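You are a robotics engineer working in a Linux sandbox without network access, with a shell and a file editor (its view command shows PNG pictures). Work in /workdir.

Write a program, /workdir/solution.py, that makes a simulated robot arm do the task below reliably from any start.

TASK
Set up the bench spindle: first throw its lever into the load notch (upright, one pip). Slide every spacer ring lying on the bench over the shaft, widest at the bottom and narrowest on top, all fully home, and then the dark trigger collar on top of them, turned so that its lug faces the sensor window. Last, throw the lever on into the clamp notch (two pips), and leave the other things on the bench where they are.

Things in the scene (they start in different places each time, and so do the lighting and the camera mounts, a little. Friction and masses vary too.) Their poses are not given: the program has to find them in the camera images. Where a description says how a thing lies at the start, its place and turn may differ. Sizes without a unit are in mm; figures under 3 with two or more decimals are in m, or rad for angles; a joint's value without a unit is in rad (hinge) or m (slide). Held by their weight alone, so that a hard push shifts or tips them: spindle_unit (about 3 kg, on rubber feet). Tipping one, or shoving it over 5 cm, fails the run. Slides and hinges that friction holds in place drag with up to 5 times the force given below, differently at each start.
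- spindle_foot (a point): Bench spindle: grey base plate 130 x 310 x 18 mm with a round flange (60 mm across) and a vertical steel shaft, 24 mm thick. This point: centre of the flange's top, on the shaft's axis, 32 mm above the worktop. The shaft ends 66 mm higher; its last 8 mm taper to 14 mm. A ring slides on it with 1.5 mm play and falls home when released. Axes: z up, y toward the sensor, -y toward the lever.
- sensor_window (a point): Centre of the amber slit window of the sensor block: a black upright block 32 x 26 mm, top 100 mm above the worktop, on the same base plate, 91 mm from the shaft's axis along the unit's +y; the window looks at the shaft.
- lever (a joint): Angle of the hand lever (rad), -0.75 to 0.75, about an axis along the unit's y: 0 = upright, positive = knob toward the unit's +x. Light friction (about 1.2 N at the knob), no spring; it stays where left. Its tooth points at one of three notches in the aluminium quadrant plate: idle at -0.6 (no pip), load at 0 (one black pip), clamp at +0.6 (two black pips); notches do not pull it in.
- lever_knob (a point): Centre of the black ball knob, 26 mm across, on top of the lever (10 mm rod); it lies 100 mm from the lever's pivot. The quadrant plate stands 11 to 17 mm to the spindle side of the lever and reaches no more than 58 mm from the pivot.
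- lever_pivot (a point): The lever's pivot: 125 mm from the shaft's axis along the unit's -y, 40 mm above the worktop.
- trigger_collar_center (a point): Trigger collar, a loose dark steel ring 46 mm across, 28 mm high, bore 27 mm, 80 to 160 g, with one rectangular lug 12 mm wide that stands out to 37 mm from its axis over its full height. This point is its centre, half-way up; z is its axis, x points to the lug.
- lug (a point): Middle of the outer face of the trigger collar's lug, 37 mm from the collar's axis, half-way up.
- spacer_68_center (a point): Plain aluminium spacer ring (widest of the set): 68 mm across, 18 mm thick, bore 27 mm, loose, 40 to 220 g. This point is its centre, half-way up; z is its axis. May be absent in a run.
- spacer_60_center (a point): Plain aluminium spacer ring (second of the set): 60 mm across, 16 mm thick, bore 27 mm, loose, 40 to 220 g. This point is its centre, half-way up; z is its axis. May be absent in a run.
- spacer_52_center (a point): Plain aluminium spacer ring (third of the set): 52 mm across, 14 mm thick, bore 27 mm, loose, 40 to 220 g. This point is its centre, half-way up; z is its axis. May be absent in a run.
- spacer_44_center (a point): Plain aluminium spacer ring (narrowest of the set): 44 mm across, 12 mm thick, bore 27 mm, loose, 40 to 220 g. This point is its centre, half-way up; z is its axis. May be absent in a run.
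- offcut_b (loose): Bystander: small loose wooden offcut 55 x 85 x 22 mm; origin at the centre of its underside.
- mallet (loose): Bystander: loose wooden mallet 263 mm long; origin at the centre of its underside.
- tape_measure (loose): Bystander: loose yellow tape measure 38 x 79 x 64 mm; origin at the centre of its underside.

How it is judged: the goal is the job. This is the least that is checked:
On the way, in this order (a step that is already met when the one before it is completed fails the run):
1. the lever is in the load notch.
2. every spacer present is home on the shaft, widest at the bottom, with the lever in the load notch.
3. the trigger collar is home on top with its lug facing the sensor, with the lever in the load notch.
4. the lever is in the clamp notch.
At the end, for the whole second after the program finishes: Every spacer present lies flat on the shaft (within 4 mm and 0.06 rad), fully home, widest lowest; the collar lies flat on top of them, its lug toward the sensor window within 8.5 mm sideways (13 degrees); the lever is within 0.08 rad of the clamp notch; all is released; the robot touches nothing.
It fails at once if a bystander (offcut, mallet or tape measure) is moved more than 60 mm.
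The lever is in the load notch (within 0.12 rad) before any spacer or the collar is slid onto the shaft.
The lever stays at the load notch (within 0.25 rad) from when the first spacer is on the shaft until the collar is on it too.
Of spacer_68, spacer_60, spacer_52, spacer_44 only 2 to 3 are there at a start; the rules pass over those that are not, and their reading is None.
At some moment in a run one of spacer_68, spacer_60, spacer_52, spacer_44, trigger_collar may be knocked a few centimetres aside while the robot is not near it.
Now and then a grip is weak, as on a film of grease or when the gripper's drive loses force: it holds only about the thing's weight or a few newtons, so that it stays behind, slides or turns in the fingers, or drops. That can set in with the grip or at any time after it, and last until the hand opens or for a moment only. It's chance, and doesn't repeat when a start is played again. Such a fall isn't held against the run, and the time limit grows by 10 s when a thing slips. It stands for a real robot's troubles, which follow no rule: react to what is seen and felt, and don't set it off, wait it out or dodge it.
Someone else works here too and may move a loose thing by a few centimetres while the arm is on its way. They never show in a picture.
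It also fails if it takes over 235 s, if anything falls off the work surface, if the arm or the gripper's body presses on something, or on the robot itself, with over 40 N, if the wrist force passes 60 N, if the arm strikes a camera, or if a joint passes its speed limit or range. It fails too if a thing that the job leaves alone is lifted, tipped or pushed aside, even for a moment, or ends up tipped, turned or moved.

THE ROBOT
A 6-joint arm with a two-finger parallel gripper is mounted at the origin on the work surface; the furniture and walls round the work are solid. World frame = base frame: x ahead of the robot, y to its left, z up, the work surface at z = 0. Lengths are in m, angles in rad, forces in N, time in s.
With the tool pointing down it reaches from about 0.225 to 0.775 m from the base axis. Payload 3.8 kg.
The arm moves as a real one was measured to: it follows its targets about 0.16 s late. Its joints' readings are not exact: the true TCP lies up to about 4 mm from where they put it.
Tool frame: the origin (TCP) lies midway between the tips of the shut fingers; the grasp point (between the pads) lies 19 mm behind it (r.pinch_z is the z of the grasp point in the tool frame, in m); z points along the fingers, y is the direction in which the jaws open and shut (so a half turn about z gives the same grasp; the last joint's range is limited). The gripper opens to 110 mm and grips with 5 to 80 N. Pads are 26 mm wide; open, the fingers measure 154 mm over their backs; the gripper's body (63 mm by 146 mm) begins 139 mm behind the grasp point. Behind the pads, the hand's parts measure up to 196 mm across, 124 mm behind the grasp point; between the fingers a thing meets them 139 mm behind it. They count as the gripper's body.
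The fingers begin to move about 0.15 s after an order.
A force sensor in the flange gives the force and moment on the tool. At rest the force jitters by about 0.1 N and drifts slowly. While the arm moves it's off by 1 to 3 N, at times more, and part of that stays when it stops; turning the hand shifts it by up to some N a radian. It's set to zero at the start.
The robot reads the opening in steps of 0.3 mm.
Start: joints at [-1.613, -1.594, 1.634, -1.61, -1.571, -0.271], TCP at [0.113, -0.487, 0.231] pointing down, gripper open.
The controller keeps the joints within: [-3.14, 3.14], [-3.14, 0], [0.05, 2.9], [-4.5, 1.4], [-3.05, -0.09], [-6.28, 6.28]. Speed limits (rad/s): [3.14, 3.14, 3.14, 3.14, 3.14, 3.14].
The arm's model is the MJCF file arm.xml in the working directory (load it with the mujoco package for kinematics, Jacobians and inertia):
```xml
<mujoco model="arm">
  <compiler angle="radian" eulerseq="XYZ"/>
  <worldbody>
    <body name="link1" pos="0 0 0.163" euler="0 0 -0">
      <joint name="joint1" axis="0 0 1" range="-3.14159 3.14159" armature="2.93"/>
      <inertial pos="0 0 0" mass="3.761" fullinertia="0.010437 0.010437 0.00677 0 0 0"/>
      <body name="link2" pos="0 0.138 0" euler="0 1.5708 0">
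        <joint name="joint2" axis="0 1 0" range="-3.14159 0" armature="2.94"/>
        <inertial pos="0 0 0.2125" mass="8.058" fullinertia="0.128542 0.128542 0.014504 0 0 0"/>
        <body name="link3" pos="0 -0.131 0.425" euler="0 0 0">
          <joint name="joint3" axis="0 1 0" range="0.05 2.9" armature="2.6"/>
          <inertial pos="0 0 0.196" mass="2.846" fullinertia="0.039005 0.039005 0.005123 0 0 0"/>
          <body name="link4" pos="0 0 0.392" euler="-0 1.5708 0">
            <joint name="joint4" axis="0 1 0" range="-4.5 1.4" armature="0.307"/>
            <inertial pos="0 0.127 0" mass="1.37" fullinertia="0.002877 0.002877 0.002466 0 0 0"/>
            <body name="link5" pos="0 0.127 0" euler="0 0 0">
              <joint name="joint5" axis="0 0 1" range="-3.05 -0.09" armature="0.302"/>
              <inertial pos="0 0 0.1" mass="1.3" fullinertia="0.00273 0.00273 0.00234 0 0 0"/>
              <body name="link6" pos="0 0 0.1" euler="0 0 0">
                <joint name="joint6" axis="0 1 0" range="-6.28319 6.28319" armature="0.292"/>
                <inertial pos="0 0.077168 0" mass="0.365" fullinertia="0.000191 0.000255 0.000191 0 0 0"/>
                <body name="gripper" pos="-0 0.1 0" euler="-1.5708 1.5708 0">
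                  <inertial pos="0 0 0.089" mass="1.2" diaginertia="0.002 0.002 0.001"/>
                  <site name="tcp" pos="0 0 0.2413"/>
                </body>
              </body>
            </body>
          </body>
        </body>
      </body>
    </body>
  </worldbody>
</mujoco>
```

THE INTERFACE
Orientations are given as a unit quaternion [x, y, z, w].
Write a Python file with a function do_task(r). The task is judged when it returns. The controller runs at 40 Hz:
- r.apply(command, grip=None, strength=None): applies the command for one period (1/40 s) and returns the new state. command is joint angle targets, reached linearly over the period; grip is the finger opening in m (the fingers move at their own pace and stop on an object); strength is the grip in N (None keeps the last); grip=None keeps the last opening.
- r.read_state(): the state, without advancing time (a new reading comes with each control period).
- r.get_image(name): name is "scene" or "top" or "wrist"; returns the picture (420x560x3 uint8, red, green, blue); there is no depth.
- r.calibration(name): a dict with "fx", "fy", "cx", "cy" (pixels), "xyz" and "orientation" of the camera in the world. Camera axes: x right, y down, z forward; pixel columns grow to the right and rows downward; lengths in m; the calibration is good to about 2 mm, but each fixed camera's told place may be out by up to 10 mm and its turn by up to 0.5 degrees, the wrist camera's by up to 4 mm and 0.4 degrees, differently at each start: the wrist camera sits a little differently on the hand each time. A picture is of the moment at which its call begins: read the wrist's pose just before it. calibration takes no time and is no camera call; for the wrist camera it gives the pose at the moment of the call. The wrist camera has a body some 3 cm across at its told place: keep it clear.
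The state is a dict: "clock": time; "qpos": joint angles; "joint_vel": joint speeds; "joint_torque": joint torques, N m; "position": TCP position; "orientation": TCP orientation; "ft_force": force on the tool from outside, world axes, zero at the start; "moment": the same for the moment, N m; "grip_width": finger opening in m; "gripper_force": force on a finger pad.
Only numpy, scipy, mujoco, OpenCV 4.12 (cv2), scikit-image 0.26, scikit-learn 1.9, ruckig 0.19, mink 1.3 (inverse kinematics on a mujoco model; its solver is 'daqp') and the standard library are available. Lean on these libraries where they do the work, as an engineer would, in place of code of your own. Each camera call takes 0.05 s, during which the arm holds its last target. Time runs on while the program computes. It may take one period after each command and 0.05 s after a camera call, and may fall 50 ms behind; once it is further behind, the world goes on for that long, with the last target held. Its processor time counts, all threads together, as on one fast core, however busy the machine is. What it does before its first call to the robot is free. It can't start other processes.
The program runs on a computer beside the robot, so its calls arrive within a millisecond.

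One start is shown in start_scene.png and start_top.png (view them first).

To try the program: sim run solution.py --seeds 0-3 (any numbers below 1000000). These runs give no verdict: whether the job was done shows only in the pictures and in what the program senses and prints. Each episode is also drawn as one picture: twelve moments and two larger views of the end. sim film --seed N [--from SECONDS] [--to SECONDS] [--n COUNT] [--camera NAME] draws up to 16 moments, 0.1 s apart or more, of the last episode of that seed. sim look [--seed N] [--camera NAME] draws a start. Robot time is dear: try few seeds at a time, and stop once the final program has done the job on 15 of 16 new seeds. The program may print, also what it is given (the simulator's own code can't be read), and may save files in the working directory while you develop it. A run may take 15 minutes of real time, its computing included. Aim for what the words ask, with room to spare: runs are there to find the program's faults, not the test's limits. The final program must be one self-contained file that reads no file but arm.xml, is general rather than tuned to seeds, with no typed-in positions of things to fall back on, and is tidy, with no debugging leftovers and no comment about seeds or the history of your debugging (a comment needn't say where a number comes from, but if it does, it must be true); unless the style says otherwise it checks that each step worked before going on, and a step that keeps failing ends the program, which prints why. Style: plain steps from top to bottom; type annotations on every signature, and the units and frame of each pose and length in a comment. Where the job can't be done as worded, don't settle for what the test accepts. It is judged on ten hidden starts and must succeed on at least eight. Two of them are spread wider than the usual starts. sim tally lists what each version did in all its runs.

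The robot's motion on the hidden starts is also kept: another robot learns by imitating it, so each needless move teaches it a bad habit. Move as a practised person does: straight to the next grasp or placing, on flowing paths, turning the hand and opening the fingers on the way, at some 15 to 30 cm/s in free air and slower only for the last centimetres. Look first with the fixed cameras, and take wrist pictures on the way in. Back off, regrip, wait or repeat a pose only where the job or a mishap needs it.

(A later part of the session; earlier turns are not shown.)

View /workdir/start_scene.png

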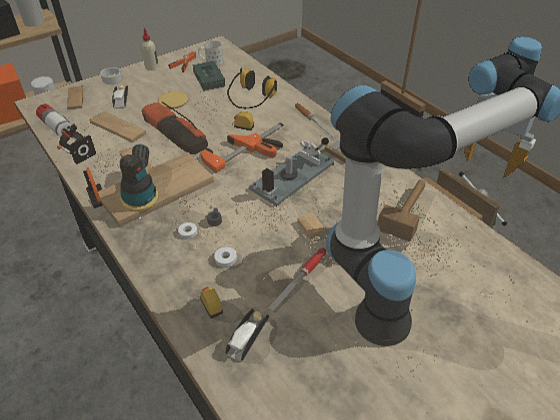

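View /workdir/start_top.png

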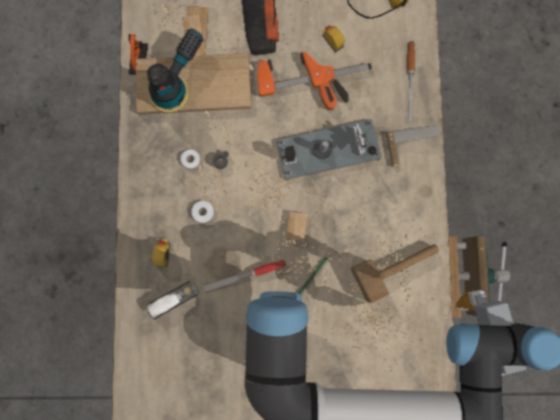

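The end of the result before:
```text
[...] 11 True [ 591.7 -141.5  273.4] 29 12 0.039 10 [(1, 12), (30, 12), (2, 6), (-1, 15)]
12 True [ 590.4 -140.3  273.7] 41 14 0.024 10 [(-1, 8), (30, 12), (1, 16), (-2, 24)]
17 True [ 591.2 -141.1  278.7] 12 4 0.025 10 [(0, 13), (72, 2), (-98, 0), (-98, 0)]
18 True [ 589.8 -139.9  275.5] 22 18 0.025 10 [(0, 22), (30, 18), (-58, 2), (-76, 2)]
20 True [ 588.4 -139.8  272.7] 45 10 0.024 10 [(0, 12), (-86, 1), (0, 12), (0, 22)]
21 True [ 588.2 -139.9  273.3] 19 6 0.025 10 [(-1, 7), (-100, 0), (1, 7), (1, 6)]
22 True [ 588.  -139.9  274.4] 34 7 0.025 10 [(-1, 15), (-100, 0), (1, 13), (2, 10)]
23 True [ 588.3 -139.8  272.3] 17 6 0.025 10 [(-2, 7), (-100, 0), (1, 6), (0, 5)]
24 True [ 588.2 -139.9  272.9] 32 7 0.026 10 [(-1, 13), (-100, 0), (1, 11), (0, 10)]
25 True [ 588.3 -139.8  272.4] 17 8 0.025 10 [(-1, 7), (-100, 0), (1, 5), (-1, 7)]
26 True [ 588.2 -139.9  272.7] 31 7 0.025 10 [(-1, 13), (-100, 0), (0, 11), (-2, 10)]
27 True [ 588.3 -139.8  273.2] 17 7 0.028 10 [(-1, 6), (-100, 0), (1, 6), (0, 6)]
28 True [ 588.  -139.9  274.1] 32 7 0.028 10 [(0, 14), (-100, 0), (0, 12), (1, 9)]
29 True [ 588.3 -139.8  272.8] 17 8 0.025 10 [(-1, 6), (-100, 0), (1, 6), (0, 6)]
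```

```bash
cd /workdir; PYTHONPATH=dev python3 - <<'E'
from ed import *
rep("SENSOR_Y, SENSOR_TOP = 0.091, 0.100","SENSOR_Y, SENSOR_TOP = 0.105, 0.100  # the block stands behind its window")
rep("(60, 20, 6, 3)","(80, 30, 8, 3)")
rep("    _E[:] = [evidence]\n","    _E[:] = [evidence]\n    if evidence.max() < np.median(evidence) + 9:\n        return None\n")
between("    on_lug = np.linalg.norm(fit.matched","def feels_home",'''    _L.append(f'home {ring} {fit.support:.2f} {wrap(find_lug(view, fit.pose) - home[3]):.2f} {(fit.pose-home)[:4]*1e3}')
    if ring.is_collar:  # its own rims are faint, dark on dark
        return fit.support > 0.37 and abs(wrap(find_lug(view, fit.pose) - home[3])) < 0.14
    return fit.support > GOOD_SUPPORT


''')
between("            for left in (0.02, 0.0):","            arm.run(until_left=0.012)",'''            for left in (0.07, 0.006):
                arm.run(until_left=left)
                seen = bench.update_lever(arm.look())
                arm.aim(at_knob(bench.lever, 0.0, 0.035))
            if not seen:
                raise Mishap("its knob is not to be seen")
''')
rep("        bench.update_unit(view)\n        arm.aim(over","""        rim = (ring.diameter / 2 + 0.001) * spokes(16) + held[:3]
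        view.hide(to_world(arm.pose, np.vstack([rim, rim - [0, 0, ring.thickness]])))
        bench.update_unit(view)
        arm.aim(over""")
rep("ring.pose, 0.06)","ring.pose, 0.07)")
save()
E
python3 dev/rp.py | grep -vE "neg.*spacer" | cut -c1-75 | grep -E "collar|False| [0-7] \[|^(6|18|22|24) "
cat solution.py dev/tail.py | grep -v "_F\[:\]" > dev/rec.py; time sim run dev/rec.py --seeds 4-11
```

```text
6 True [548.6 -99.6  52.2] 25 10 0.027 10 [(-2, 12), (-81, 10), (0, 5), (-2
        neg home the collar 0.13 0.84 [0.2 0.4 0.  0. ]
        neg home the collar 0.17 1.00 [ 0.4  0.6 -0.   0. ]
   collar 14 [ 514.7  160.8   28.  5204.4] 0.47
   collar 15 [ 511.7  167.5   28.  5190.9] 0.71
   collar 16 [ 511.9  167.2   28.  5187.5] 0.68
18 True [547.  -98.6  54.1] 32 10 0.029 10 [(-2, 21), (0, 16), (-101, 2), (
    home the collar 0.54 -0.00 [-0.2 -0.8 -0.   9.8]
22 True [545.8 -98.7  51.9] 21 7 0.033 10 [(-2, 7), (-101, 0), (0, 7), (1, 
24 True [546.  -98.7  51.6] 19 9 0.025 10 [(-1, 6), (-101, 0), (0, 7), (1, 
6 True [ 625.2 -121.  -284.7] 30 9 0.024 10 [(0, 7), (-24, 7), (-1, 8), (0,
        neg home the collar 0.14 -2.39 [-0.1  0.3  0.  -6. ]
        neg home the collar 0.11 0.13 [0.7 0.2 0.  2.8]
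        neg home the collar 0.20 -0.08 [ -0.3   0.9   0.  -58.5]
   collar 19 [493.  180.   28.  111.9] 0.8
   collar 20 [494.1 180.1  28.  121.8] 0.68
22 True [ 624.5 -120.3 -285. ] 25 6 0.024 10 [(79, 7), (0, 11), (0, 8), (-4
    home the collar 0.65 0.02 [-0.  -0.  -0.  18.5]
24 True [ 623.5 -120.5 -283.5] 42 13 0.030 10 [(-2, 24), (-98, 4), (3, 18),
2 True [ 585.7  -25.1 -251.3] 23 2 0.041 3 [(0, 22), (-90, 0), (-90, 0), (1
6 True [ 585.3  -27.6 -243. ] 39 7 0.025 10 [(21, 5), (-1, 9), (0, 10), (1,
        neg home the collar 0.23 -2.85 [-0.4  0.7  0.  49.1]
11 False [ 585.   -27.5 -242.9] 45 4 0.020 1 [(-1, 2), (0, 10), (2, 12), (-
        neg home the collar 0.17 0.09 [-0.4  0.7 -0.  69.7]
17 False [ 584.9  -27.5 -243.3] 38 9 0.019 0 [(79, 6), (0, 13), (2, 12), (-
18 True [ 585.   -27.  -241.5] 36 7 0.026 5 [(-2, 11), (1, 8), (1, 7), (-1,
        neg home the collar 0.19 0.14 [-0.4 -1.9 -0.  62.7]
   collar 20 [ 625.6  269.9   28.  2517.9] 0.0
   collar 21 [ 625.4  269.5   28.  2508.5] 0.71
   collar 22 [ 625.5  268.2   28.  2492.5] 0.7
23 True [ 584.5  -29.  -253.8] 17 8 0.026 7 [(1, 16), (79, 7), (103, 2), (-
24 True [ 585.8  -26.2 -248.5] 34 6 0.020 10 [(-1, 23), (1, 15), (-57, 3), 
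    home the collar 0.69 0.04 [-0.5 -1.6  0.   5.8]
6 True [ 591.4 -140.5  272.9] 27 7 0.027 10 [(0, 6), (0, 12), (0, 6), (-2, 
        neg home the collar 0.17 -3.00 [ -0.4   0.6   0.  -15.3]
        neg home the collar 0.32 -2.52 [-0.4  0.5 -0.  22.5]
   collar 14 [ 400.6  115.6   28.  5445.1] 0.0
   collar 15 [ 459.8  168.5   28.  1193.5] 0.83
   collar 16 [ 460.5  168.    28.  1192.2] 0.73
18 True [ 589.7 -139.5  275.5] 33 6 0.024 10 [(-1, 22), (1, 18), (-59, 2), 
    home the collar 0.70 -0.01 [-0.1 -0.5 -0.  -2. ]
22 True [ 588.  -139.9  275.3] 35 7 0.033 10 [(-1, 16), (-99, 0), (1, 13), 
24 True [ 588.2 -139.9  273. ] 33 6 0.021 10 [(-1, 13), (-100, 0), (1, 11),
seed 4: ran (38.31 s, 0.81 s of it while the program computed)
  peaks (forces smoothed over 0.04 s; joint_speed as a share of its limit): {'wrist_N': 15.22, 'joint_speed': 0.54}
  printed:
    37.0 Done: the 60 mm spacer, the 52 mm spacer, the 44 mm spacer, the collar on, lever at 0.56 rad.
    data/run_95389
seed 5: ran (37.11 s, 0.68 s of it while the program computed)
  peaks (forces smoothed over 0.04 s; joint_speed as a share of its limit): {'wrist_N': 10.67, 'joint_speed': 0.53}
  printed:
    35.8 Done: the 68 mm spacer, the 60 mm spacer, the 52 mm spacer, the collar on, lever at 0.59 rad.
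    data/run_52146
seed 6: ran (36.74 s, 0.94 s of it while the program computed)
  peaks (forces smoothed over 0.04 s; joint_speed as a share of its limit): {'wrist_N': 9.7, 'joint_speed': 0.55}; upsets: ['spacer_68 knocked at 18.7 s']
  printed:
    35.4 Done: the 68 mm spacer, the 60 mm spacer, the 52 mm spacer, the collar on, lever at 0.59 rad.
    data/run_12260
seed 7: ran (34.18 s, 0.88 s of it while the program computed)
  peaks (forces smoothed over 0.04 s; joint_speed as a share of its limit): {'wrist_N': 9.18, 'joint_speed': 0.77}; upsets: ['spacer_60 knocked at 26.1 s']
  printed:
    32.9 Done: the 68 mm spacer, the 60 mm spacer, the 44 mm spacer, the collar on, lever at 0.59 rad.
    data/run_68429
seed 8: ran (41.09 s, 0.14 s of it while the program computed)
  peaks (forces smoothed over 0.04 s; joint_speed as a share of its limit): {'wrist_N': 8.79, 'joint_speed': 0.72}; upsets: ['spacer_68 was moved 16 mm at 5.3 s', 'trigger_collar knocked at 18.2 s']
  printed:
    14.7 The 60 mm spacer: it slipped out of the fingers.
    29.8 The collar: it is not where it was.
    39.7 Done: the 68 mm spacer, the 60 mm spacer, the 44 mm spacer, the collar on, lever at 0.58 rad.
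    data/run_39979
seed 9: ran (37.82 s, 0.49 s of it while the program computed)
  peaks (forces smoothed over 0.04 s; joint_speed as a share of its limit): {'wrist_N': 6.77, 'joint_speed': 0.54}; upsets: ['spacer_68 was moved 22 mm at 6.4 s']
  printed:
    36.5 Done: the 68 mm spacer, the 52 mm spacer, the 44 mm spacer, the collar on, lever at 0.59 rad.
    data/run_53484
seed 10: ran (31.4 s, 0.55 s of it while the program computed)
  peaks (forces smoothed over 0.04 s; joint_speed as a share of its limit): {'wrist_N': 8.5, 'joint_speed': 0.52}; upsets: ['spacer_60 knocked at 21.1 s']
  printed:
    30.0 Done: the 68 mm spacer, the 60 mm spacer, the collar on, lever at 0.58 rad.
    data/run_81297
seed 11: ran (38.73 s, 0.43 s of it while the program computed)
  peaks (forces smoothed over 0.04 s; joint_speed as a share of its limit): {'wrist_N': 10.09, 'joint_speed': 0.53}; upsets: ['spacer_44 knocked at 27.7 s']
  printed:
    21.1 The 44 mm spacer: it has moved.
    37.4 Done: the 68 mm spacer, the 60 mm spacer, the 44 mm spacer, the collar on, lever at 0.58 rad.
    data/run_39513
seed 4 drawn, picture: /workdir/pics/film_33_4.png
seed 5 drawn, picture: /workdir/pics/film_33_5.png
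seed 6 drawn, picture: /workdir/pics/film_33_6.png
seed 7 drawn, picture: /workdir/pics/film_33_7.png
seed 8 drawn, picture: /workdir/pics/film_33_8.png
seed 9 drawn, picture: /workdir/pics/film_33_9.png
seed 10 drawn, picture: /workdir/pics/film_33_10.png
seed 11 drawn, picture: /workdir/pics/film_33_11.png
8 run

real	5m32.480s
user	0m0.057s
sys	0m0.183s
```

```bash
cd /workdir; cat > dev/ends.py <<'E'
import sys,cv2,numpy as np
o=[]
for f in sys.argv[1:]:
    im=cv2.imread(f)[675:];a=cv2.resize(im[60:300,740:1080],None,fx=1.4,fy=1.4,interpolation=cv2.INTER_CUBIC);cv2.putText(a,f[10:-4],(5,15),0,.5,(0,255,0));o.append(a)
while len(o)%4:o.append(o[0]*0)
cv2.imwrite('pics/s.png',np.vstack([np.hstack(o[i:i+4]) for i in range(0,len(o),4)]))
E
python3 dev/ends.py pics/film_33_*.png; cat > dev/stall.py <<'E'
import sys,pickle,numpy as np
for k in sys.argv[1:]:
    L,P,C=pickle.load(open(f'data/run_{k}.pkl','rb'));t=np.array([0]+[l[2]['clock'] for l in L]);d=np.diff(t)
    print(k,[(round(float(t[i]),1),round(float(d[i]),2)) for i in np.nonzero(d>0.08)[0]])
E
python3 dev/stall.py 95389 12260 68429; grep -E "lever|unit|home|held" data/run_95389.txt;grep -E "unit" data/run_12260.txt; sed -n 14,80p data/run_39979.txt; grep 44 data/run_39513.txt; python3 dev/log.py 39979 13.5 17.5 4; python3 dev/show.py 12260:13,14,15 68429:18,19,20 39979:8,9,10
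```

View /workdir/pics/s.png

View /workdir/pics/t.png

```text
95389 [(0.0, 0.82), (6.9, 0.12)]
12260 [(0.0, 0.93), (6.8, 0.13)]
68429 [(0.0, 1.0)]
0.00 p1 find_lever -0.617
2.35 p2 fit_unit None
2.67 p3 fit_unit [ 564.  -144.8 -248.8]
2.67 p3 find_lever -0.652
4.53 p4 fit_unit [ 563.2 -145.1 -242. ]
4.53 p4 find_lever 0.0
8.70 p7 see_held [   -0.1     0.1    11.2 -1328.8]
8.70 p7 fit_unit [ 565.8 -146.2 -242.9]
9.05 p8 see_held [   -0.2    -0.1    11.1 -1328.8]
9.05 p8 fit_unit [ 564.7 -146.5 -244.2]
home the 60 mm spacer 0.84 1.61 [-0.1  0.6 -0.   0. ]
11.18 p9 looks_home True
16.50 p12 see_held [   0.1    0.     9.3 -628.5]
16.50 p12 fit_unit [ 565.4 -147.1 -245.6]
16.85 p13 see_held [   0.2   -0.     9.2 -628.5]
16.85 p13 fit_unit [ 564.9 -146.  -244.8]
home the 52 mm spacer 0.74 -2.74 [ 0.1  0.4  0.  -0. ]
18.65 p14 looks_home True
24.85 p18 see_held [   -0.1    -0.      7.2 -1325.9]
24.85 p18 fit_unit [ 565.9 -146.2 -245.2]
25.20 p19 see_held [    0.3    -0.1     7.2 -1325.9]
25.20 p19 fit_unit [ 564.9 -147.  -244.8]
home the 44 mm spacer 0.78 2.71 [-0.   0.3  0.  -0. ]
26.80 p20 looks_home True
32.27 p24 see_held [   0.2   -0.2   23.3 3138.4]
32.27 p24 fit_unit [ 564.8 -148.  -244.7]
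32.62 p25 see_held [   0.2    0.    23.3 3140.5]
32.62 p25 fit_unit [ 564.2 -146.3 -245.5]
home the collar 0.70 0.04 [-0.5  0.1 -0.  10.9]
34.05 p26 looks_home True
34.60 p27 fit_unit [ 563.3 -146.6 -245.2]
34.60 p27 find_lever -0.007
34.90 p28 fit_unit [ 562.8 -145.5 -244.4]
34.90 p28 find_lever -0.007
36.70 p29 fit_unit [ 562.5 -145.4 -242.2]
36.70 p29 find_lever 0.563
36.95 Done: the 60 mm spacer, the 52 mm spacer, the 44 mm spacer, the collar on, lever at 0.56 rad.
2.38 p2 fit_unit None
2.71 p3 fit_unit [ 516.7 -146.2  -73.7]
4.53 p4 fit_unit [ 516.3 -146.6  -67.8]
8.49 p7 fit_unit [ 518.8 -147.8  -70.9]
8.84 p8 fit_unit [ 517.9 -148.3  -71.1]
15.57 p12 fit_unit [ 518.8 -148.3  -73.7]
15.92 p13 fit_unit [ 518.1 -147.8  -71.7]
22.47 p17 fit_unit [ 518.8 -147.8  -70.1]
22.82 p18 fit_unit [ 517.9 -147.8  -70.2]
30.79 p22 fit_unit None
31.14 p23 fit_unit [ 517.3 -147.2  -69.1]
33.02 p25 fit_unit [ 516.6 -147.7  -70.2]
33.32 p26 fit_unit [ 515.8 -147.1  -69.2]
35.12 p27 fit_unit [ 516.  -147.6  -70.8]
8.89 p8 see_held [    0.3     0.2    13.2 -1746.4]
8.89 p8 fit_unit [ 518.7 -168.5  173.1]
home the 68 mm spacer 0.77 -1.74 [-0.   0.9 -0.   0. ]
11.04 p9 looks_home True
12.79 p10 fit_ring the 60 mm spacer [422.9 287.6  16.    0.    0.   -0. ] 0.97
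13.72 p11 fit_ring the 60 mm spacer [423.6 286.7  16.    0.    0.    0. ] 0.81
14.72 The 60 mm spacer: it slipped out of the fingers.
15.44 p12 fit_ring the 60 mm spacer [418.  285.8  16.    0.    0.    0. ] 0.90
15.44 p12 fit_ring the 60 mm spacer [419.2 280.2  34.    0.    0.    0. ] 0.34
15.74 p13 fit_ring the 60 mm spacer [418.  285.8  16.    0.    0.    0. ] 0.91
16.29 p14 fit_ring the 60 mm spacer [418.1 285.8  16.    0.    0.   -0. ] 0.87
18.82 p15 fit_ring the 60 mm spacer [490.6 -39.3 139.2   0.6  33.1   4.7] 0.78
18.82 p15 see_held [    0.2     0.1    11.2 -1743.2]
18.82 p15 fit_unit [ 519.3 -169.4  173. ]
19.17 p16 fit_ring the 60 mm spacer [ 510.9 -130.1  139.2    0.5   -8.3   -0.4] 0.70
19.17 p16 see_held [    0.3     0.2    11.2 -1743.2]
19.17 p16 fit_unit [ 518.7 -168.5  172.6]
home the 60 mm spacer 0.83 -2.79 [ 0.1  1.2 -0.   0. ]
20.97 p17 looks_home True
22.62 p18 fit_ring the 44 mm spacer [646.3 250.1  12.    0.    0.   -0. ] 0.79
23.57 p19 fit_ring the 44 mm spacer [646.1 249.1  12.    0.    0.    0. ] 0.81
25.97 p20 fit_ring the 44 mm spacer [557.3 -43.1 135.3   0.1  49.8  18.3] 0.71
25.97 p20 see_held [    0.4     0.1     7.2 -1743.4]
25.97 p20 fit_unit [ 518.7 -168.5  168.2]
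26.32 p21 fit_ring the 44 mm spacer [ 530.3 -131.1  135.2   -3.7   27.7   -7.4] 0.68
26.32 p21 see_held [    0.6     0.3     7.2 -1743.4]
26.32 p21 fit_unit [ 518.6 -168.5  169.9]
home the 44 mm spacer 0.81 -3.05 [-0.1  1.2  0.  -0. ]
27.84 p22 looks_home True
29.37 p23 fit_ring the collar [513.3 138.   28.  702.2  -0.    0. ] 0.28
29.54 p24 fit_ring the collar [ 526.4  194.3   28.  5582.9    0.    -0. ] 0.30
29.82 p25 fit_ring the collar [ 542.2  293.1   28.  5672.9    0.    -0. ] 0.40
29.82 The collar: it is not where it was.
30.04 p26 fit_ring the collar [ 540.9  295.    28.  5659.1    0.    -0. ] 0.36
30.04 p26 fit_ring the collar [ 538.9  288.2   46.  5619.2    0.     0. ] 0.40
30.79 p27 fit_ring the collar [ 546.   301.1   28.  5395.2    0.    -0. ] 0.83
30.79 p27 fit_ring the collar [ 542.   296.4   46.  5388.9    0.    -0. ] 0.41
31.69 p28 fit_ring the collar [ 546.7  300.7   28.  5383.8    0.    -0. ] 0.77
32.52 p29 fit_ring the collar [ 546.4  300.    28.  5399.4   -0.    -0. ] 0.72
35.12 p30 fit_ring the collar [527.2 -32.7 151.2 977.   25.7 -19. ] 0.72
35.12 p30 see_held [ 0.2  0.1 23.2 11.6]
35.12 p30 fit_unit [ 519.1 -168.4  173. ]
35.47 p31 fit_ring the collar [ 522.1 -125.2  151.1 1501.    21.6   -3.8] 0.75
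35.47 p31 see_held [ 0.3  0.1 23.2 11.9]
35.47 p31 fit_unit [ 518.4 -167.5  172.4]
home the collar 0.73 -0.02 [-0.3  0.  -0.   0.4]
36.82 p32 looks_home True
37.37 p33 fit_unit [ 518.1 -168.1  174. ]
37.37 p33 find_lever -0.005
37.67 p34 fit_unit [ 517.4 -167.2  175.1]
37.67 p34 find_lever -0.005
39.47 p35 fit_unit [ 517.7 -166.6  174.1]
39.47 p35 find_lever 0.583
39.72 Done: the 68 mm spacer, the 60 mm spacer, the 44 mm spacer, the collar on, lever at 0.58 rad.
19.48 p15 fit_ring the 44 mm spacer [534.5 233.4  12.   -0.    0.   -0. ] 0.74
21.08 p16 fit_ring the 44 mm spacer [535.3 228.1  12.    0.    0.   -0. ] 0.88
21.08 The 44 mm spacer: it has moved.
22.01 p17 fit_ring the 44 mm spacer [535.4 228.7  12.    0.    0.   -0. ] 0.90
22.01 p17 fit_ring the 44 mm spacer [533.3 223.4  30.    0.   -0.   -0. ] 0.41
22.08 p18 fit_ring the 44 mm spacer [535.4 228.6  12.    0.    0.   -0. ] 0.91
22.66 p19 fit_ring the 44 mm spacer [535.3 228.   12.    0.    0.   -0. ] 0.86
24.73 p20 fit_ring the 44 mm spacer [612.5  28.7 135.2  -0.1  42.2  -7.6] 0.77
25.08 p21 fit_ring the 44 mm spacer [645.4 -58.7 135.2  -0.3  36.2   6. ] 0.81
home the 44 mm spacer 0.78 3.05 [ 0.3  2.4  0.  -0. ]
37.43 Done: the 68 mm spacer, the 60 mm spacer, the 44 mm spacer, the collar on, lever at 0.58 rad.
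13.54 [423.2 287.5  78.6] [ 0.7 -0.   0.1] 76.0 0.0
13.64 [423.2 287.7  62.7] [0.6 1.1 0.5] 76.0 0.0
13.79 [423.2 287.7  38.3] [-0.5  1.5 -0.5] 76.0 0.0
13.89 [423.1 287.6  24.3] [-0.1  0.7  0.3] 76.0 0.0
13.99 [423.2 287.1  13.1] [ 0.4  1.3 -1.4] 76.0 0.0
14.09 [423.4 286.8   7.4] [-0.7  1.5 -0.8] 76.0 0.0
14.19 [423.5 286.7   5.3] [0.1 0.5 0.1] 76.0 0.0
14.29 [423.6 286.8   4.8] [-0.5  0.5  2.9] 57.2 20.0
14.39 [423.7 286.8   4.7] [-0.8  0.1  3.7] 57.2 20.0
14.49 [423.6 286.7   4.8] [ 0.1  0.7 -0. ] 56.9 9.0
14.59 [423.4 286.7   6.9] [ 0.5  1.3 -1.4] 56.9 7.0
14.69 [423.3 286.6  14.8] [ 0.1  0.2 -2. ] 55.3 6.9
14.79 [423.7 286.7  29.8] [-0.2  1.8  0.4] 45.7 0.0
14.89 [424.1 286.8  40.6] [-0.6  0.4 -0.1] 47.4 0.0
14.99 [423.9 286.7  44.2] [-0.8  1.4  0. ] 70.7 0.0
15.09 [423.6 286.6  46.5] [ 0.3  0.7 -0.9] 75.3 0.0
15.19 [423.5 286.5  52.1] [-0.6  1.1 -1.7] 76.0 0.0
15.29 [423.7 286.6  61. ] [-0.3  1.2 -0.4] 76.0 0.0
15.39 [423.9 286.7  69. ] [-0.4  1.  -0.6] 76.0 0.0
15.54 [423.8 286.6  74. ] [-0.1  1.  -0.3] 76.0 0.0
15.64 [423.7 286.7  74.7] [-0.2  0.9 -0.3] 76.0 0.0
15.74 [423.4 286.6  74.9] [ 0.2  0.9 -0.7] 76.0 0.0
15.89 [422.4 286.4  75. ] [ 0.   1.1 -0.2] 76.0 0.0
15.99 [421.2 286.2  74.6] [-0.8  1.6 -0.8] 76.0 0.0
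16.09 [420.  286.1  71.3] [-2.6  2.1  0.6] 76.0 0.0
16.19 [419.1 286.   62.2] [-1.1  2.6  0.3] 76.0 0.0
16.29 [418.6 285.9  48.7] [-2.5  2.3  0.3] 76.0 0.0
16.44 [418.2 285.9  26.5] [-1.2  1.5  0.5] 76.0 0.0
16.54 [418.  285.8  14.8] [-0.4  1.3 -0.8] 76.0 0.0
16.64 [418.  285.7   8.1] [-0.3  0.8 -0.6] 76.0 0.0
16.74 [418.  285.8   5.5] [0.  0.9 0.1] 76.0 0.0
16.84 [418.1 285.8   4.8] [-0.6  0.7  0.1] 58.9 0.3
16.94 [418.2 285.8   4.7] [-1.   0.4  2.8] 55.6 20.0
17.04 [418.2 285.9   4.8] [-0.5  0.8  1.6] 55.6 20.0
17.14 [417.9 285.7   5.9] [ 0.   1.4 -1.7] 55.6 20.0
17.24 [417.8 285.7  12. ] [-0.2  0.6 -1.7] 55.6 20.0
17.34 [417.9 285.7  25.7] [ 0.   1.  -2.6] 55.6 20.0
17.44 [418.4 285.   46.7] [-0.5  1.2 -1.8] 55.6 20.0
```

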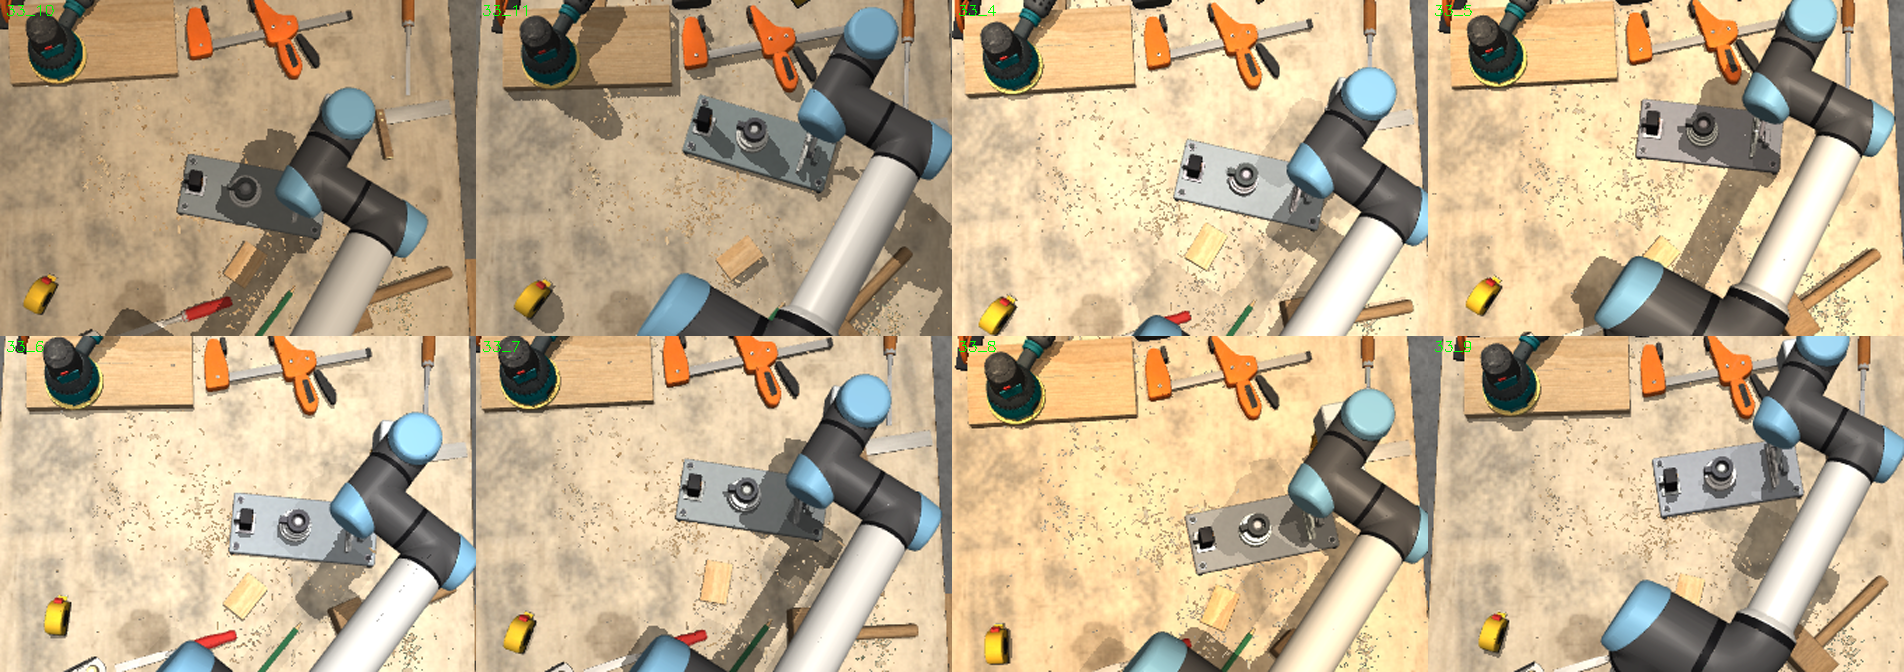

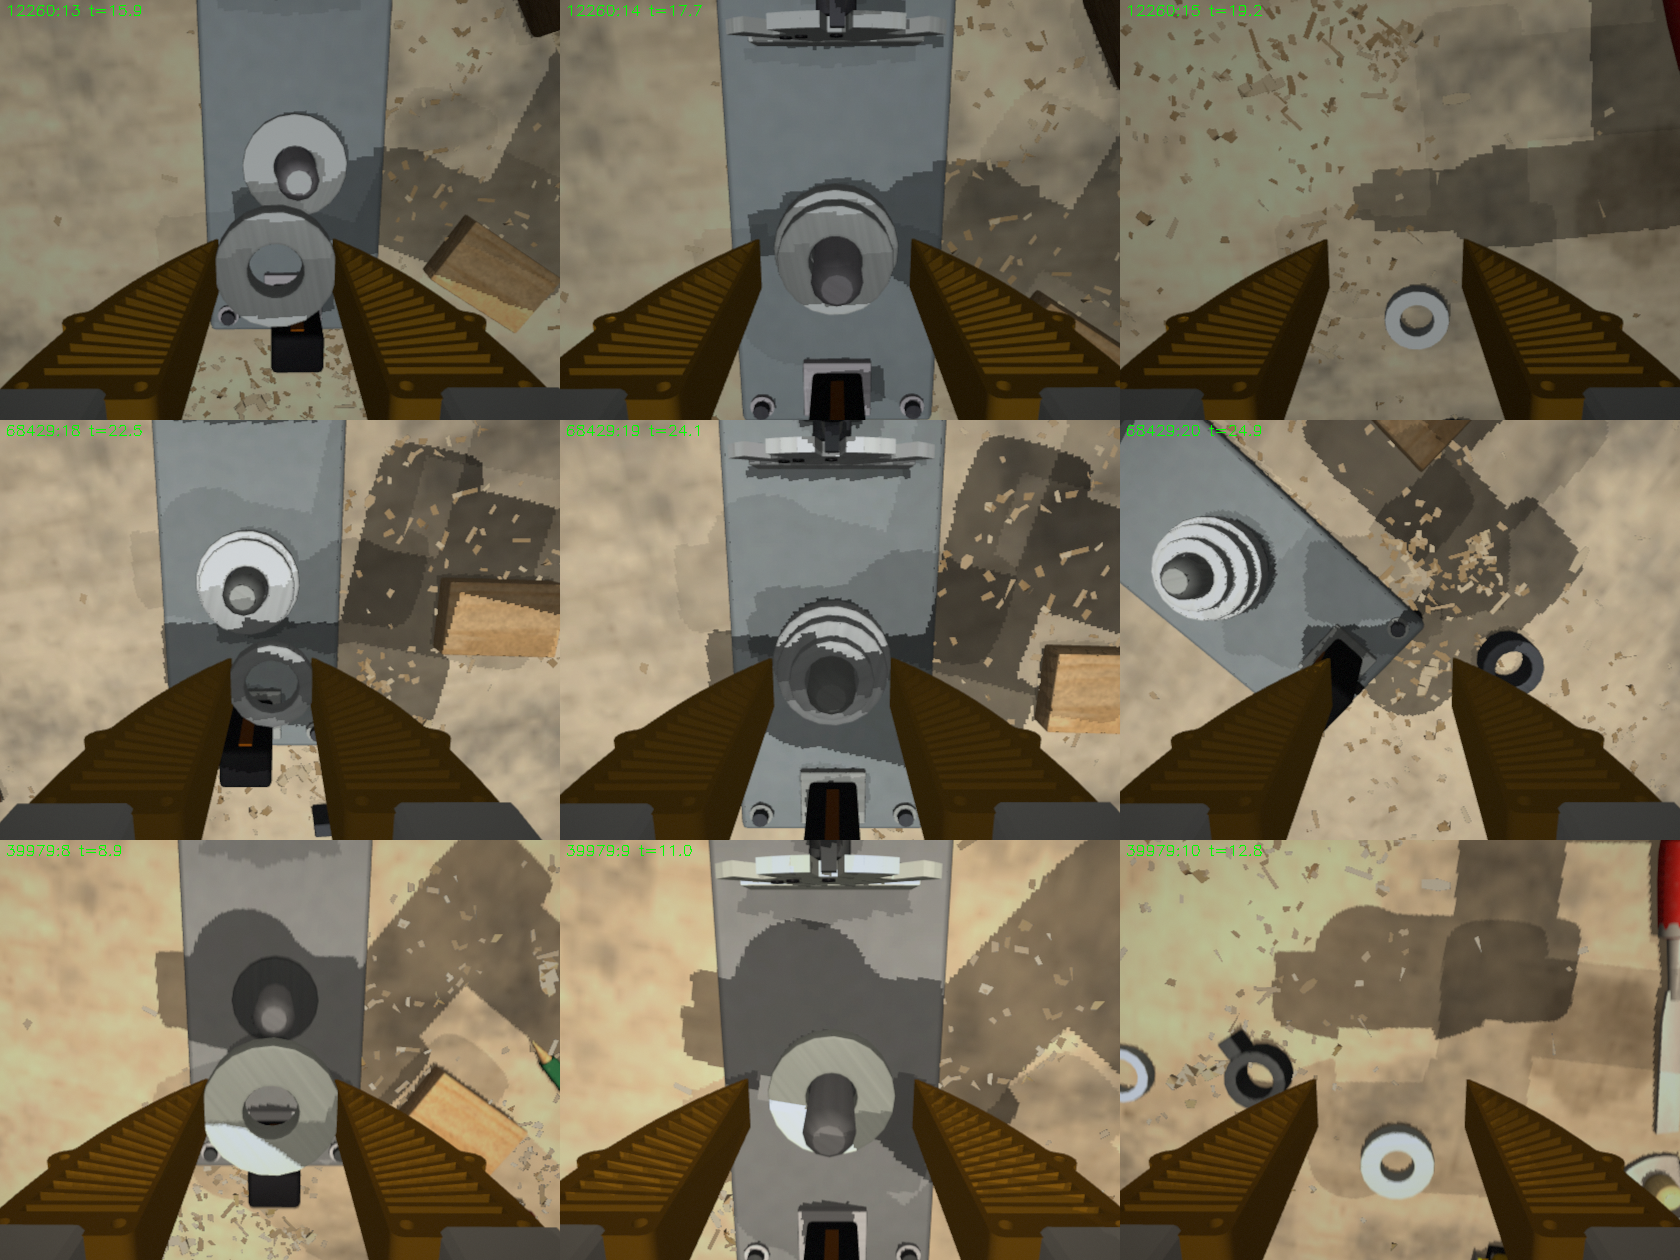

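```bash
cd /workdir; PYTHONPATH=dev python3 - <<'E'
from ed import *
import ed,re
rep("_E=[];_F=[];_L=[]\n","")
ed.s=re.sub(r"\n    _[EFL](\[:\]|\.append).*","",ed.s)
rep("        self.force_limit = CRASH_FORCE  # N\n","        self.pressing = False  # whether the wrist force is over CRASH_FORCE\n")
rep('''        if np.linalg.norm(self.state["ft_force"]) > self.force_limit:
''','''        was_pressing = self.pressing
        self.pressing = np.linalg.norm(self.state["ft_force"]) > CRASH_FORCE
        if self.pressing and not was_pressing:
''')
between("def back_off","def choose_grasp","")
ed.s=ed.s.replace("back_off(arm, ","arm.rise(")
rep("    def wait(",'''    def rise(self, z: float) -> None:
        """Go straight up to a TCP height (m, world) of at least z."""
        self.aim_z(max(z, self.goal[2]))
        self.run()

    def wait(''')
rep('''    return rings + [Ring(*COLLAR_SIZE, flat_pose(*collar.place, COLLAR_SIZE[1]), is_collar=True)]
''','''    return rings + [Ring(*COLLAR_SIZE, flat_pose(*collar.place, COLLAR_SIZE[1], collar.yaw), True)]
''')
rep("    likeness: Array  #","    yaw: float  # rad, world: where its lug is, if it has one\n    likeness: Array  #")
rep("sightings.append(Sighting(place, likeness, light))","""lug_path = [column + span, row + span] + (LUG_REACH - 0.005) / MAP_CELL * spokes(72)[:, :2]
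        lug = cv2.remap(smooth, lug_path[None].astype(np.float32), None, cv2.INTER_LINEAR).argmax()
        sightings.append(Sighting(place, 2 * np.pi * lug / len(lug_path), likeness, light))""")
rep("    sightings = []\n","    smooth = cv2.GaussianBlur(metal, (0, 0), 1.5)\n    sightings = []\n")
rep('''    def update_clutter(''','''    def follow_rings(self, top: View) -> None:
        """Take up from the top camera the new place of any ring that has been knocked aside."""
        for sighting in spot_rings(top):
            size = COLLAR_SIZE if sighting.light < -0.25 else SPACER_SIZES[sighting.likeness.argmax()]
            for ring in self.rings:
                if ring not in self.stack and (ring.diameter, ring.thickness) == size:
                    ring.pose = flat_pose(*sighting.place, ring.thickness, sighting.yaw)

    def update_clutter(''')
rep('''        self.held_width, self.opening = None, width + 2 * JAW_GAP
        self.wait(0.15)
''','''        self.held_width, self.opening = None, width + 2 * JAW_GAP
        self.tick()
''')
rep('''    if np.linalg.norm(middle[:2] - grasp[:2]) > 0.005:''','''    if np.any(np.abs(to_local(flat_pose(*grasp), middle)[:2]) > [PAD_HALF_WIDTH, JAW_GAP - 0.002]):''')
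rep('''            arm.aim(at_knob(notch, 0.0, 0.035))
''','''            arm.aim(at_knob(notch, 0.0, -depth))  # off the knob first, or rising drags it along
            arm.run(until_left=gap - 0.001)
            arm.aim(at_knob(notch, 0.0, 0.035))
''')
rep("< 0.045:\n                return","< 0.05:\n                return")
between("def looks_home","    def telling_edges",'''def see_on_shaft(view: View, bench: Bench, ring: Ring) -> float | None:
    """How far (rad) a ring that shows fully home is turned off its mark, or None if it does not."""
''')
between("    if ring.is_collar:  # its own","def spot_stray",'''    if ring.is_collar:  # its own rims are faint, dark on dark
        return wrap(find_lug(view, fit.pose) - home[3]) if fit.support > 0.37 else None
    return 0.0 if fit.support > GOOD_SUPPORT else None


def regrip_on_shaft(arm: Arm, bench: Bench, ring: Ring, off_mark: float) -> bool:
    """Feel for a ring on its seat and turn it back by `off_mark` (rad); say whether it is there."""
    arm.opening = ring.diameter + 2 * JAW_GAP
    yaw = arm.nearest_yaw(bench.sensor_yaw + off_mark, np.pi)
    arm.aim(np.array([*bench.unit[:2], CARRY_Z, yaw]))
    arm.run(until_left=0.004)
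    arm.aim_z(bench.seat + TIP_CLEARANCE + 0.002, THREADING_SPEED)
    there = arm.run_until_touch() is None and arm.grip(ring.diameter)
    if there and off_mark:
        arm.aim(arm.goal + [0, 0, 0.002, -off_mark], APPROACH_SPEED)
        arm.run()
    let_go(arm, bench, ring)
    return there


def let_go(arm: Arm, bench: Bench, ring: Ring) -> None:
    """Release a ring on the shaft and rise until the hand may set off again."""
    arm.release(ring.diameter)
    bench.follow_rings(arm.look_from("top"))  # while the fingers open
    arm.wait(0.075)
    arm.aim_z(CARRY_Z)
    arm.run(until_left=np.clip(arm.left() - 0.025, 0.0, 0.045))


''')
between("def spot_stray","def do_task",'''def find_stray(view: View, ring: Ring, near: Array, tilts: Array) -> bool:
    """Look for a ring round a place (x, y in m, world), lying at any of these tilts (rad)."""
    fits = []
    for tilt in tilts:
        angle = np.linalg.norm(tilt)
        height = ring.diameter / 2 * np.sin(angle) + ring.thickness * np.cos(angle)  # m
        fits += [find_ring(view, ring, np.array([*near, floor + height, 0.0, *tilt]), 0.18)
                 for floor in (0.0, PLATE_TOP)]
    best = max(fits, key=lambda fit: fit.support)
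    if best.support > 0.6:
        ring.pose = best.pose
    return best.support > 0.6


def recover(arm: Arm, bench: Bench, ring: Ring) -> bool:
    """Find a ring again after a mishap. Returns whether it has ended up on its seat after all."""
    lost_at = arm.pose[:2]  # m, world
    over_shaft = np.linalg.norm(lost_at - bench.unit[:2]) < 0.04
    arm.release(ring.diameter)
    arm.wait(0.15)
    arm.rise(LOW_HOVER_Z if arm.pose[2] < 0.06 and not over_shaft else CARRY_Z)
    view = arm.look()
    if over_shaft and see_on_shaft(view, bench, ring) is not None:
        return True
    if find_stray(view, ring, lost_at, LEVEL):
        return False

    arm.opening = FULL_OPENING  # for a wider view
    arm.rise(SEARCH_Z)
    view = arm.look()
    if find_stray(view, ring, lost_at, LEVEL) or find_stray(view, ring, lost_at, LEANING):
        return False
    if over_shaft and regrip_on_shaft(arm, bench, ring, 0.0):
        return True

    arm.rise(SEARCH_Z)
    arm.aim(np.array([*knob_centre(bench.unit, LOAD_NOTCH)[:2], SEARCH_Z, arm.goal[3]]))
    arm.run()  # out of the top camera's way
    last_seen = ring.pose
    bench.follow_rings(arm.look_from("top"))
    if ring.pose is last_seen:
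        raise StepFailed(f"{ring} is not to be found")
    return False


def mount(arm: Arm, bench: Bench, ring: Ring) -> None:
    """Put a ring onto the shaft; it must be felt or seen to be home."""
    for _ in range(TRIES):
        try:
            held = pick_up(arm, bench, ring)
            seated = thread_on(arm, bench, ring, held)
            let_go(arm, bench, ring)
            if not seated and see_on_shaft(arm.look(), bench, ring) is None:
                raise Mishap("it does not show on its seat")
        except Mishap as mishap:
            print(f"{str(ring).capitalize()}: {mishap}.")
            if not recover(arm, bench, ring):
                continue
        bench.stack.append(ring)
        return
    raise StepFailed(f"{ring} is not on the shaft after {TRIES} tries")


def check_lug(arm: Arm, bench: Bench) -> None:
    """See that the collar's lug faces the sensor, and turn it there if it does not."""
    collar = bench.stack.pop()
    for _ in range(TRIES):
        off_mark = see_on_shaft(arm.look(), bench, collar)
        if off_mark is None:
            arm.rise(arm.goal[2] + 0.015)
        elif abs(off_mark) > 0.13:
            print(f"The collar: its lug is {off_mark:.2f} rad off the sensor.")
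            regrip_on_shaft(arm, bench, collar, off_mark)
        else:
            bench.stack.append(collar)
            return
    raise StepFailed("the collar is not seen home with its lug toward the sensor")


''')
rep("        throw_lever(arm, bench, CLAMP_NOTCH)","        check_lug(arm, bench)\n        throw_lever(arm, bench, CLAMP_NOTCH)")
rep("TIP_CLEARANCE = ","LOW_HOVER_Z, SEARCH_Z = 0.075, 0.18  # m, world: TCP heights for a second try and for a wide view\nTIP_CLEARANCE = ")
rep("max(0.075 if near","max(LOW_HOVER_Z if near")
rep("PAD_HALF_WIDTH = ","FULL_OPENING = 0.110\nPAD_HALF_WIDTH = ")
rep("\n\n@dataclass","LEVEL = np.zeros((1, 2))  # the tilts (rad) at which a ring is looked for\nLEANING = np.vstack([tilt * spokes(10)[:, :2] for tilt in (0.25, 0.5, 0.75)])\n\n\n@dataclass")
# home() by position in the order, so that the stack need not be popped
between("    def home(","    def update_unit",'''    def home(self, ring: Ring) -> Array:
        """The pose (world) of a ring when it is fully home on the shaft."""
        top = FLANGE_TOP + sum(each.thickness for each in self.rings[:self.rings.index(ring) + 1])
        return flat_pose(*self.unit[:2], top, self.sensor_yaw)

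''')
rep("collar = bench.stack.pop()","collar = bench.rings[-1]");rep("            bench.stack.append(collar)\n","")
rep("bench.seat + TIP_CLEARANCE + 0.002","bench.home(ring)[2] - ring.thickness + TIP_CLEARANCE + 0.002")
save()
t=open('dev/tail.py').read()
t=t.replace("'looks_home'","'see_on_shaft'");t=t[:t.index("_lg=let_go")]+"_wrap('choose_grasp',lambda o,a:o*1e3)\n"+t[t.index("_B=[];"):]
t=t.replace("(70,420","(110,420")
open('dev/tail.py','w').write(t)
E
cat > dev/t3.py <<'E'
from rp import *
for f in sorted(glob.glob('data/run_*.pkl')):
    L,P,C,e,B=load(f);y=[o[0][3] for n,i,o in C if n=='fit_ring' and abs(o[0][2]-.028)<1e-4][-1]
    t=time.process_time();B.follow_rings(View(*P[1][2:]));print(f,round(wrap(y-B.rings[-1].pose[3]),2),time.process_time()-t)
for f in sorted(glob.glob('data/hover*')):
    P=pickle.load(open(f,'rb'))[1]
    for i in (0,4): print([(s.place*1e3,int(s.likeness.argmax()),round(s.light,2)) for s in spot_rings(View(*P[i][2:]))])
E
python3 dev/t3.py
cat > dev/drop.py <<'E'
# each ring is dropped once, at a chosen distance from the shaft
_A=[];_ai=Arm.__init__
def _an(s,r): _ai(s,r);_A[:]=[s]
Arm.__init__=_an
_D={}
def _grip(s,g):
    if not _B or _A[0].held_width is None: return g
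    a,b=_A[0],_B[0];k=len(b.stack);d=np.linalg.norm(a.command()[:2]-b.unit[:2])
    rng=np.random.default_rng(int(abs(s.pics[1][2]['xyz'][0])*1e7)+k);D=rng.choice(DISTS)
    if k not in _D and d<D and a.command()[2]>0.05: _D[k]=s.t;print('INJECT drop',k,round(d,3))
    return a.held_width+0.008 if k in _D and s.t<_D[k]+0.2 else g
E
(cat solution.py dev/tail.py dev/drop.py; echo "DISTS=[0.3,0.2,0.16,0.13,0.001,0.006]") > dev/rec.py; time sim run dev/rec.py --seeds 12-15
```

```text
data/run_10919.pkl 0.04 0.05011556699999997
data/run_12260.pkl 0.02 0.0299872189999999
data/run_16994.pkl 0.03 0.02879963299999999
data/run_39513.pkl -0.01 0.029085452999999983
data/run_39979.pkl -0.1 0.035151627999999935
data/run_52146.pkl -0.05 0.025706984000000155
data/run_53484.pkl 0.04 0.02885526099999991
data/run_63070.pkl -0.04 0.029168531999999914
data/run_65285.pkl 0.06 0.02743177199999991
data/run_68429.pkl 0.0 0.022937495999999946
data/run_81297.pkl -0.02 0.023675239000000126
data/run_95389.pkl 0.09 0.029068876000000188
[(array([568.,  94.]), 1, 0.11), (array([390., 214.]), 3, -0.66), (array([478., 234.]), 0, 0.19), (array([456., 412.]), 2, 0.18)]
[(array([568.,  94.]), 1, 0.1), (array([390., 214.]), 3, -0.64), (array([478., 234.]), 0, 0.19), (array([456., 412.]), 2, 0.18)]
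[(array([520.,  74.]), 0, 0.1), (array([650., 198.]), 1, 0.07), (array([466., 246.]), 2, 0.12), (array([444., 376.]), 3, -0.56)]
[(array([520.,  74.]), 0, 0.11), (array([650., 198.]), 1, 0.08), (array([466., 246.]), 2, 0.12), (array([444., 376.]), 3, -0.56)]
[(array([482., 104.]), 1, 0.12), (array([664., 222.]), 3, -0.72), (array([514., 262.]), 2, 0.14), (array([622., 332.]), 3, 0.13)]
[(array([482., 104.]), 1, 0.12), (array([664., 222.]), 3, -0.72), (array([514., 262.]), 2, 0.13), (array([622., 332.]), 3, 0.13)]
seed 12: ran (38.35 s, 1.57 s of it while the program computed)
  peaks (forces smoothed over 0.04 s; joint_speed as a share of its limit): {'wrist_N': 18.93, 'joint_speed': 0.33}; upsets: ['spacer_52 knocked at 18.9 s']
  printed:
    9.9 INJECT drop 0 0.0
    10.3 The 60 mm spacer: it slipped out of the fingers.
    16.7 INJECT drop 1 0.002
    17.1 The 52 mm spacer: it slipped out of the fingers.
    21.6 INJECT drop 2 0.294
    22.1 The 44 mm spacer: it slipped out of the fingers.
    25.4 The 44 mm spacer: it slipped out of the fingers.
    33.7 INJECT drop 3 0.126
    34.1 The collar: it slipped out of the fingers.
    37.0 Stopped: the collar is not to be found.
    data/run_76969
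seed 13: ran (32.62 s, 1.57 s of it while the program computed)
  peaks (forces smoothed over 0.04 s; joint_speed as a share of its limit): {'wrist_N': 10.54, 'joint_speed': 0.69}; upsets: ['spindle_unit was moved 32 mm at 2.4 s']
  printed:
    9.6 INJECT drop 0 0.158
    10.1 The 60 mm spacer: it slipped out of the fingers.
    21.8 INJECT drop 1 0.002
    22.2 The 44 mm spacer: it slipped out of the fingers.
    27.2 INJECT drop 2 0.297
    27.6 The collar: it slipped out of the fingers.
    31.2 Stopped: the collar is not to be found.
    data/run_89152
seed 14: ran (32.42 s, 1.0 s of it while the program computed)
  peaks (forces smoothed over 0.04 s; joint_speed as a share of its limit): {'wrist_N': 10.29, 'joint_speed': 0.59}
  printed:
    8.9 INJECT drop 0 0.158
    9.3 The 68 mm spacer: it slipped out of the fingers.
    20.5 INJECT drop 1 0.001
    20.9 The 52 mm spacer: it slipped out of the fingers.
    26.9 INJECT drop 2 0.003
    27.4 The collar: it slipped out of the fingers.
    31.1 Done: the 68 mm spacer, the 52 mm spacer, the collar on, lever at 0.58 rad.
    data/run_43736
seed 15: ran (40.63 s, 1.18 s of it while the program computed)
  peaks (forces smoothed over 0.04 s; joint_speed as a share of its limit): {'wrist_N': 7.91, 'joint_speed': 0.62}
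  printed:
    8.5 INJECT drop 0 0.128
    8.9 The 68 mm spacer: it slipped out of the fingers.
    17.9 INJECT drop 1 0.197
    18.3 The 52 mm spacer: it slipped out of the fingers.
    29.7 INJECT drop 2 0.001
    30.1 The collar: it slipped out of the fingers.
    39.3 Done: the 68 mm spacer, the 52 mm spacer, the collar on, lever at 0.57 rad.
    data/run_09182
seed 12 drawn, picture: /workdir/pics/film_37_12.png
seed 13 drawn, picture: /workdir/pics/film_37_13.png
seed 14 drawn, picture: /workdir/pics/film_37_14.png
seed 15 drawn, picture: /workdir/pics/film_37_15.png
4 run

real	2m55.582s
user	0m0.039s
sys	0m0.013s
```

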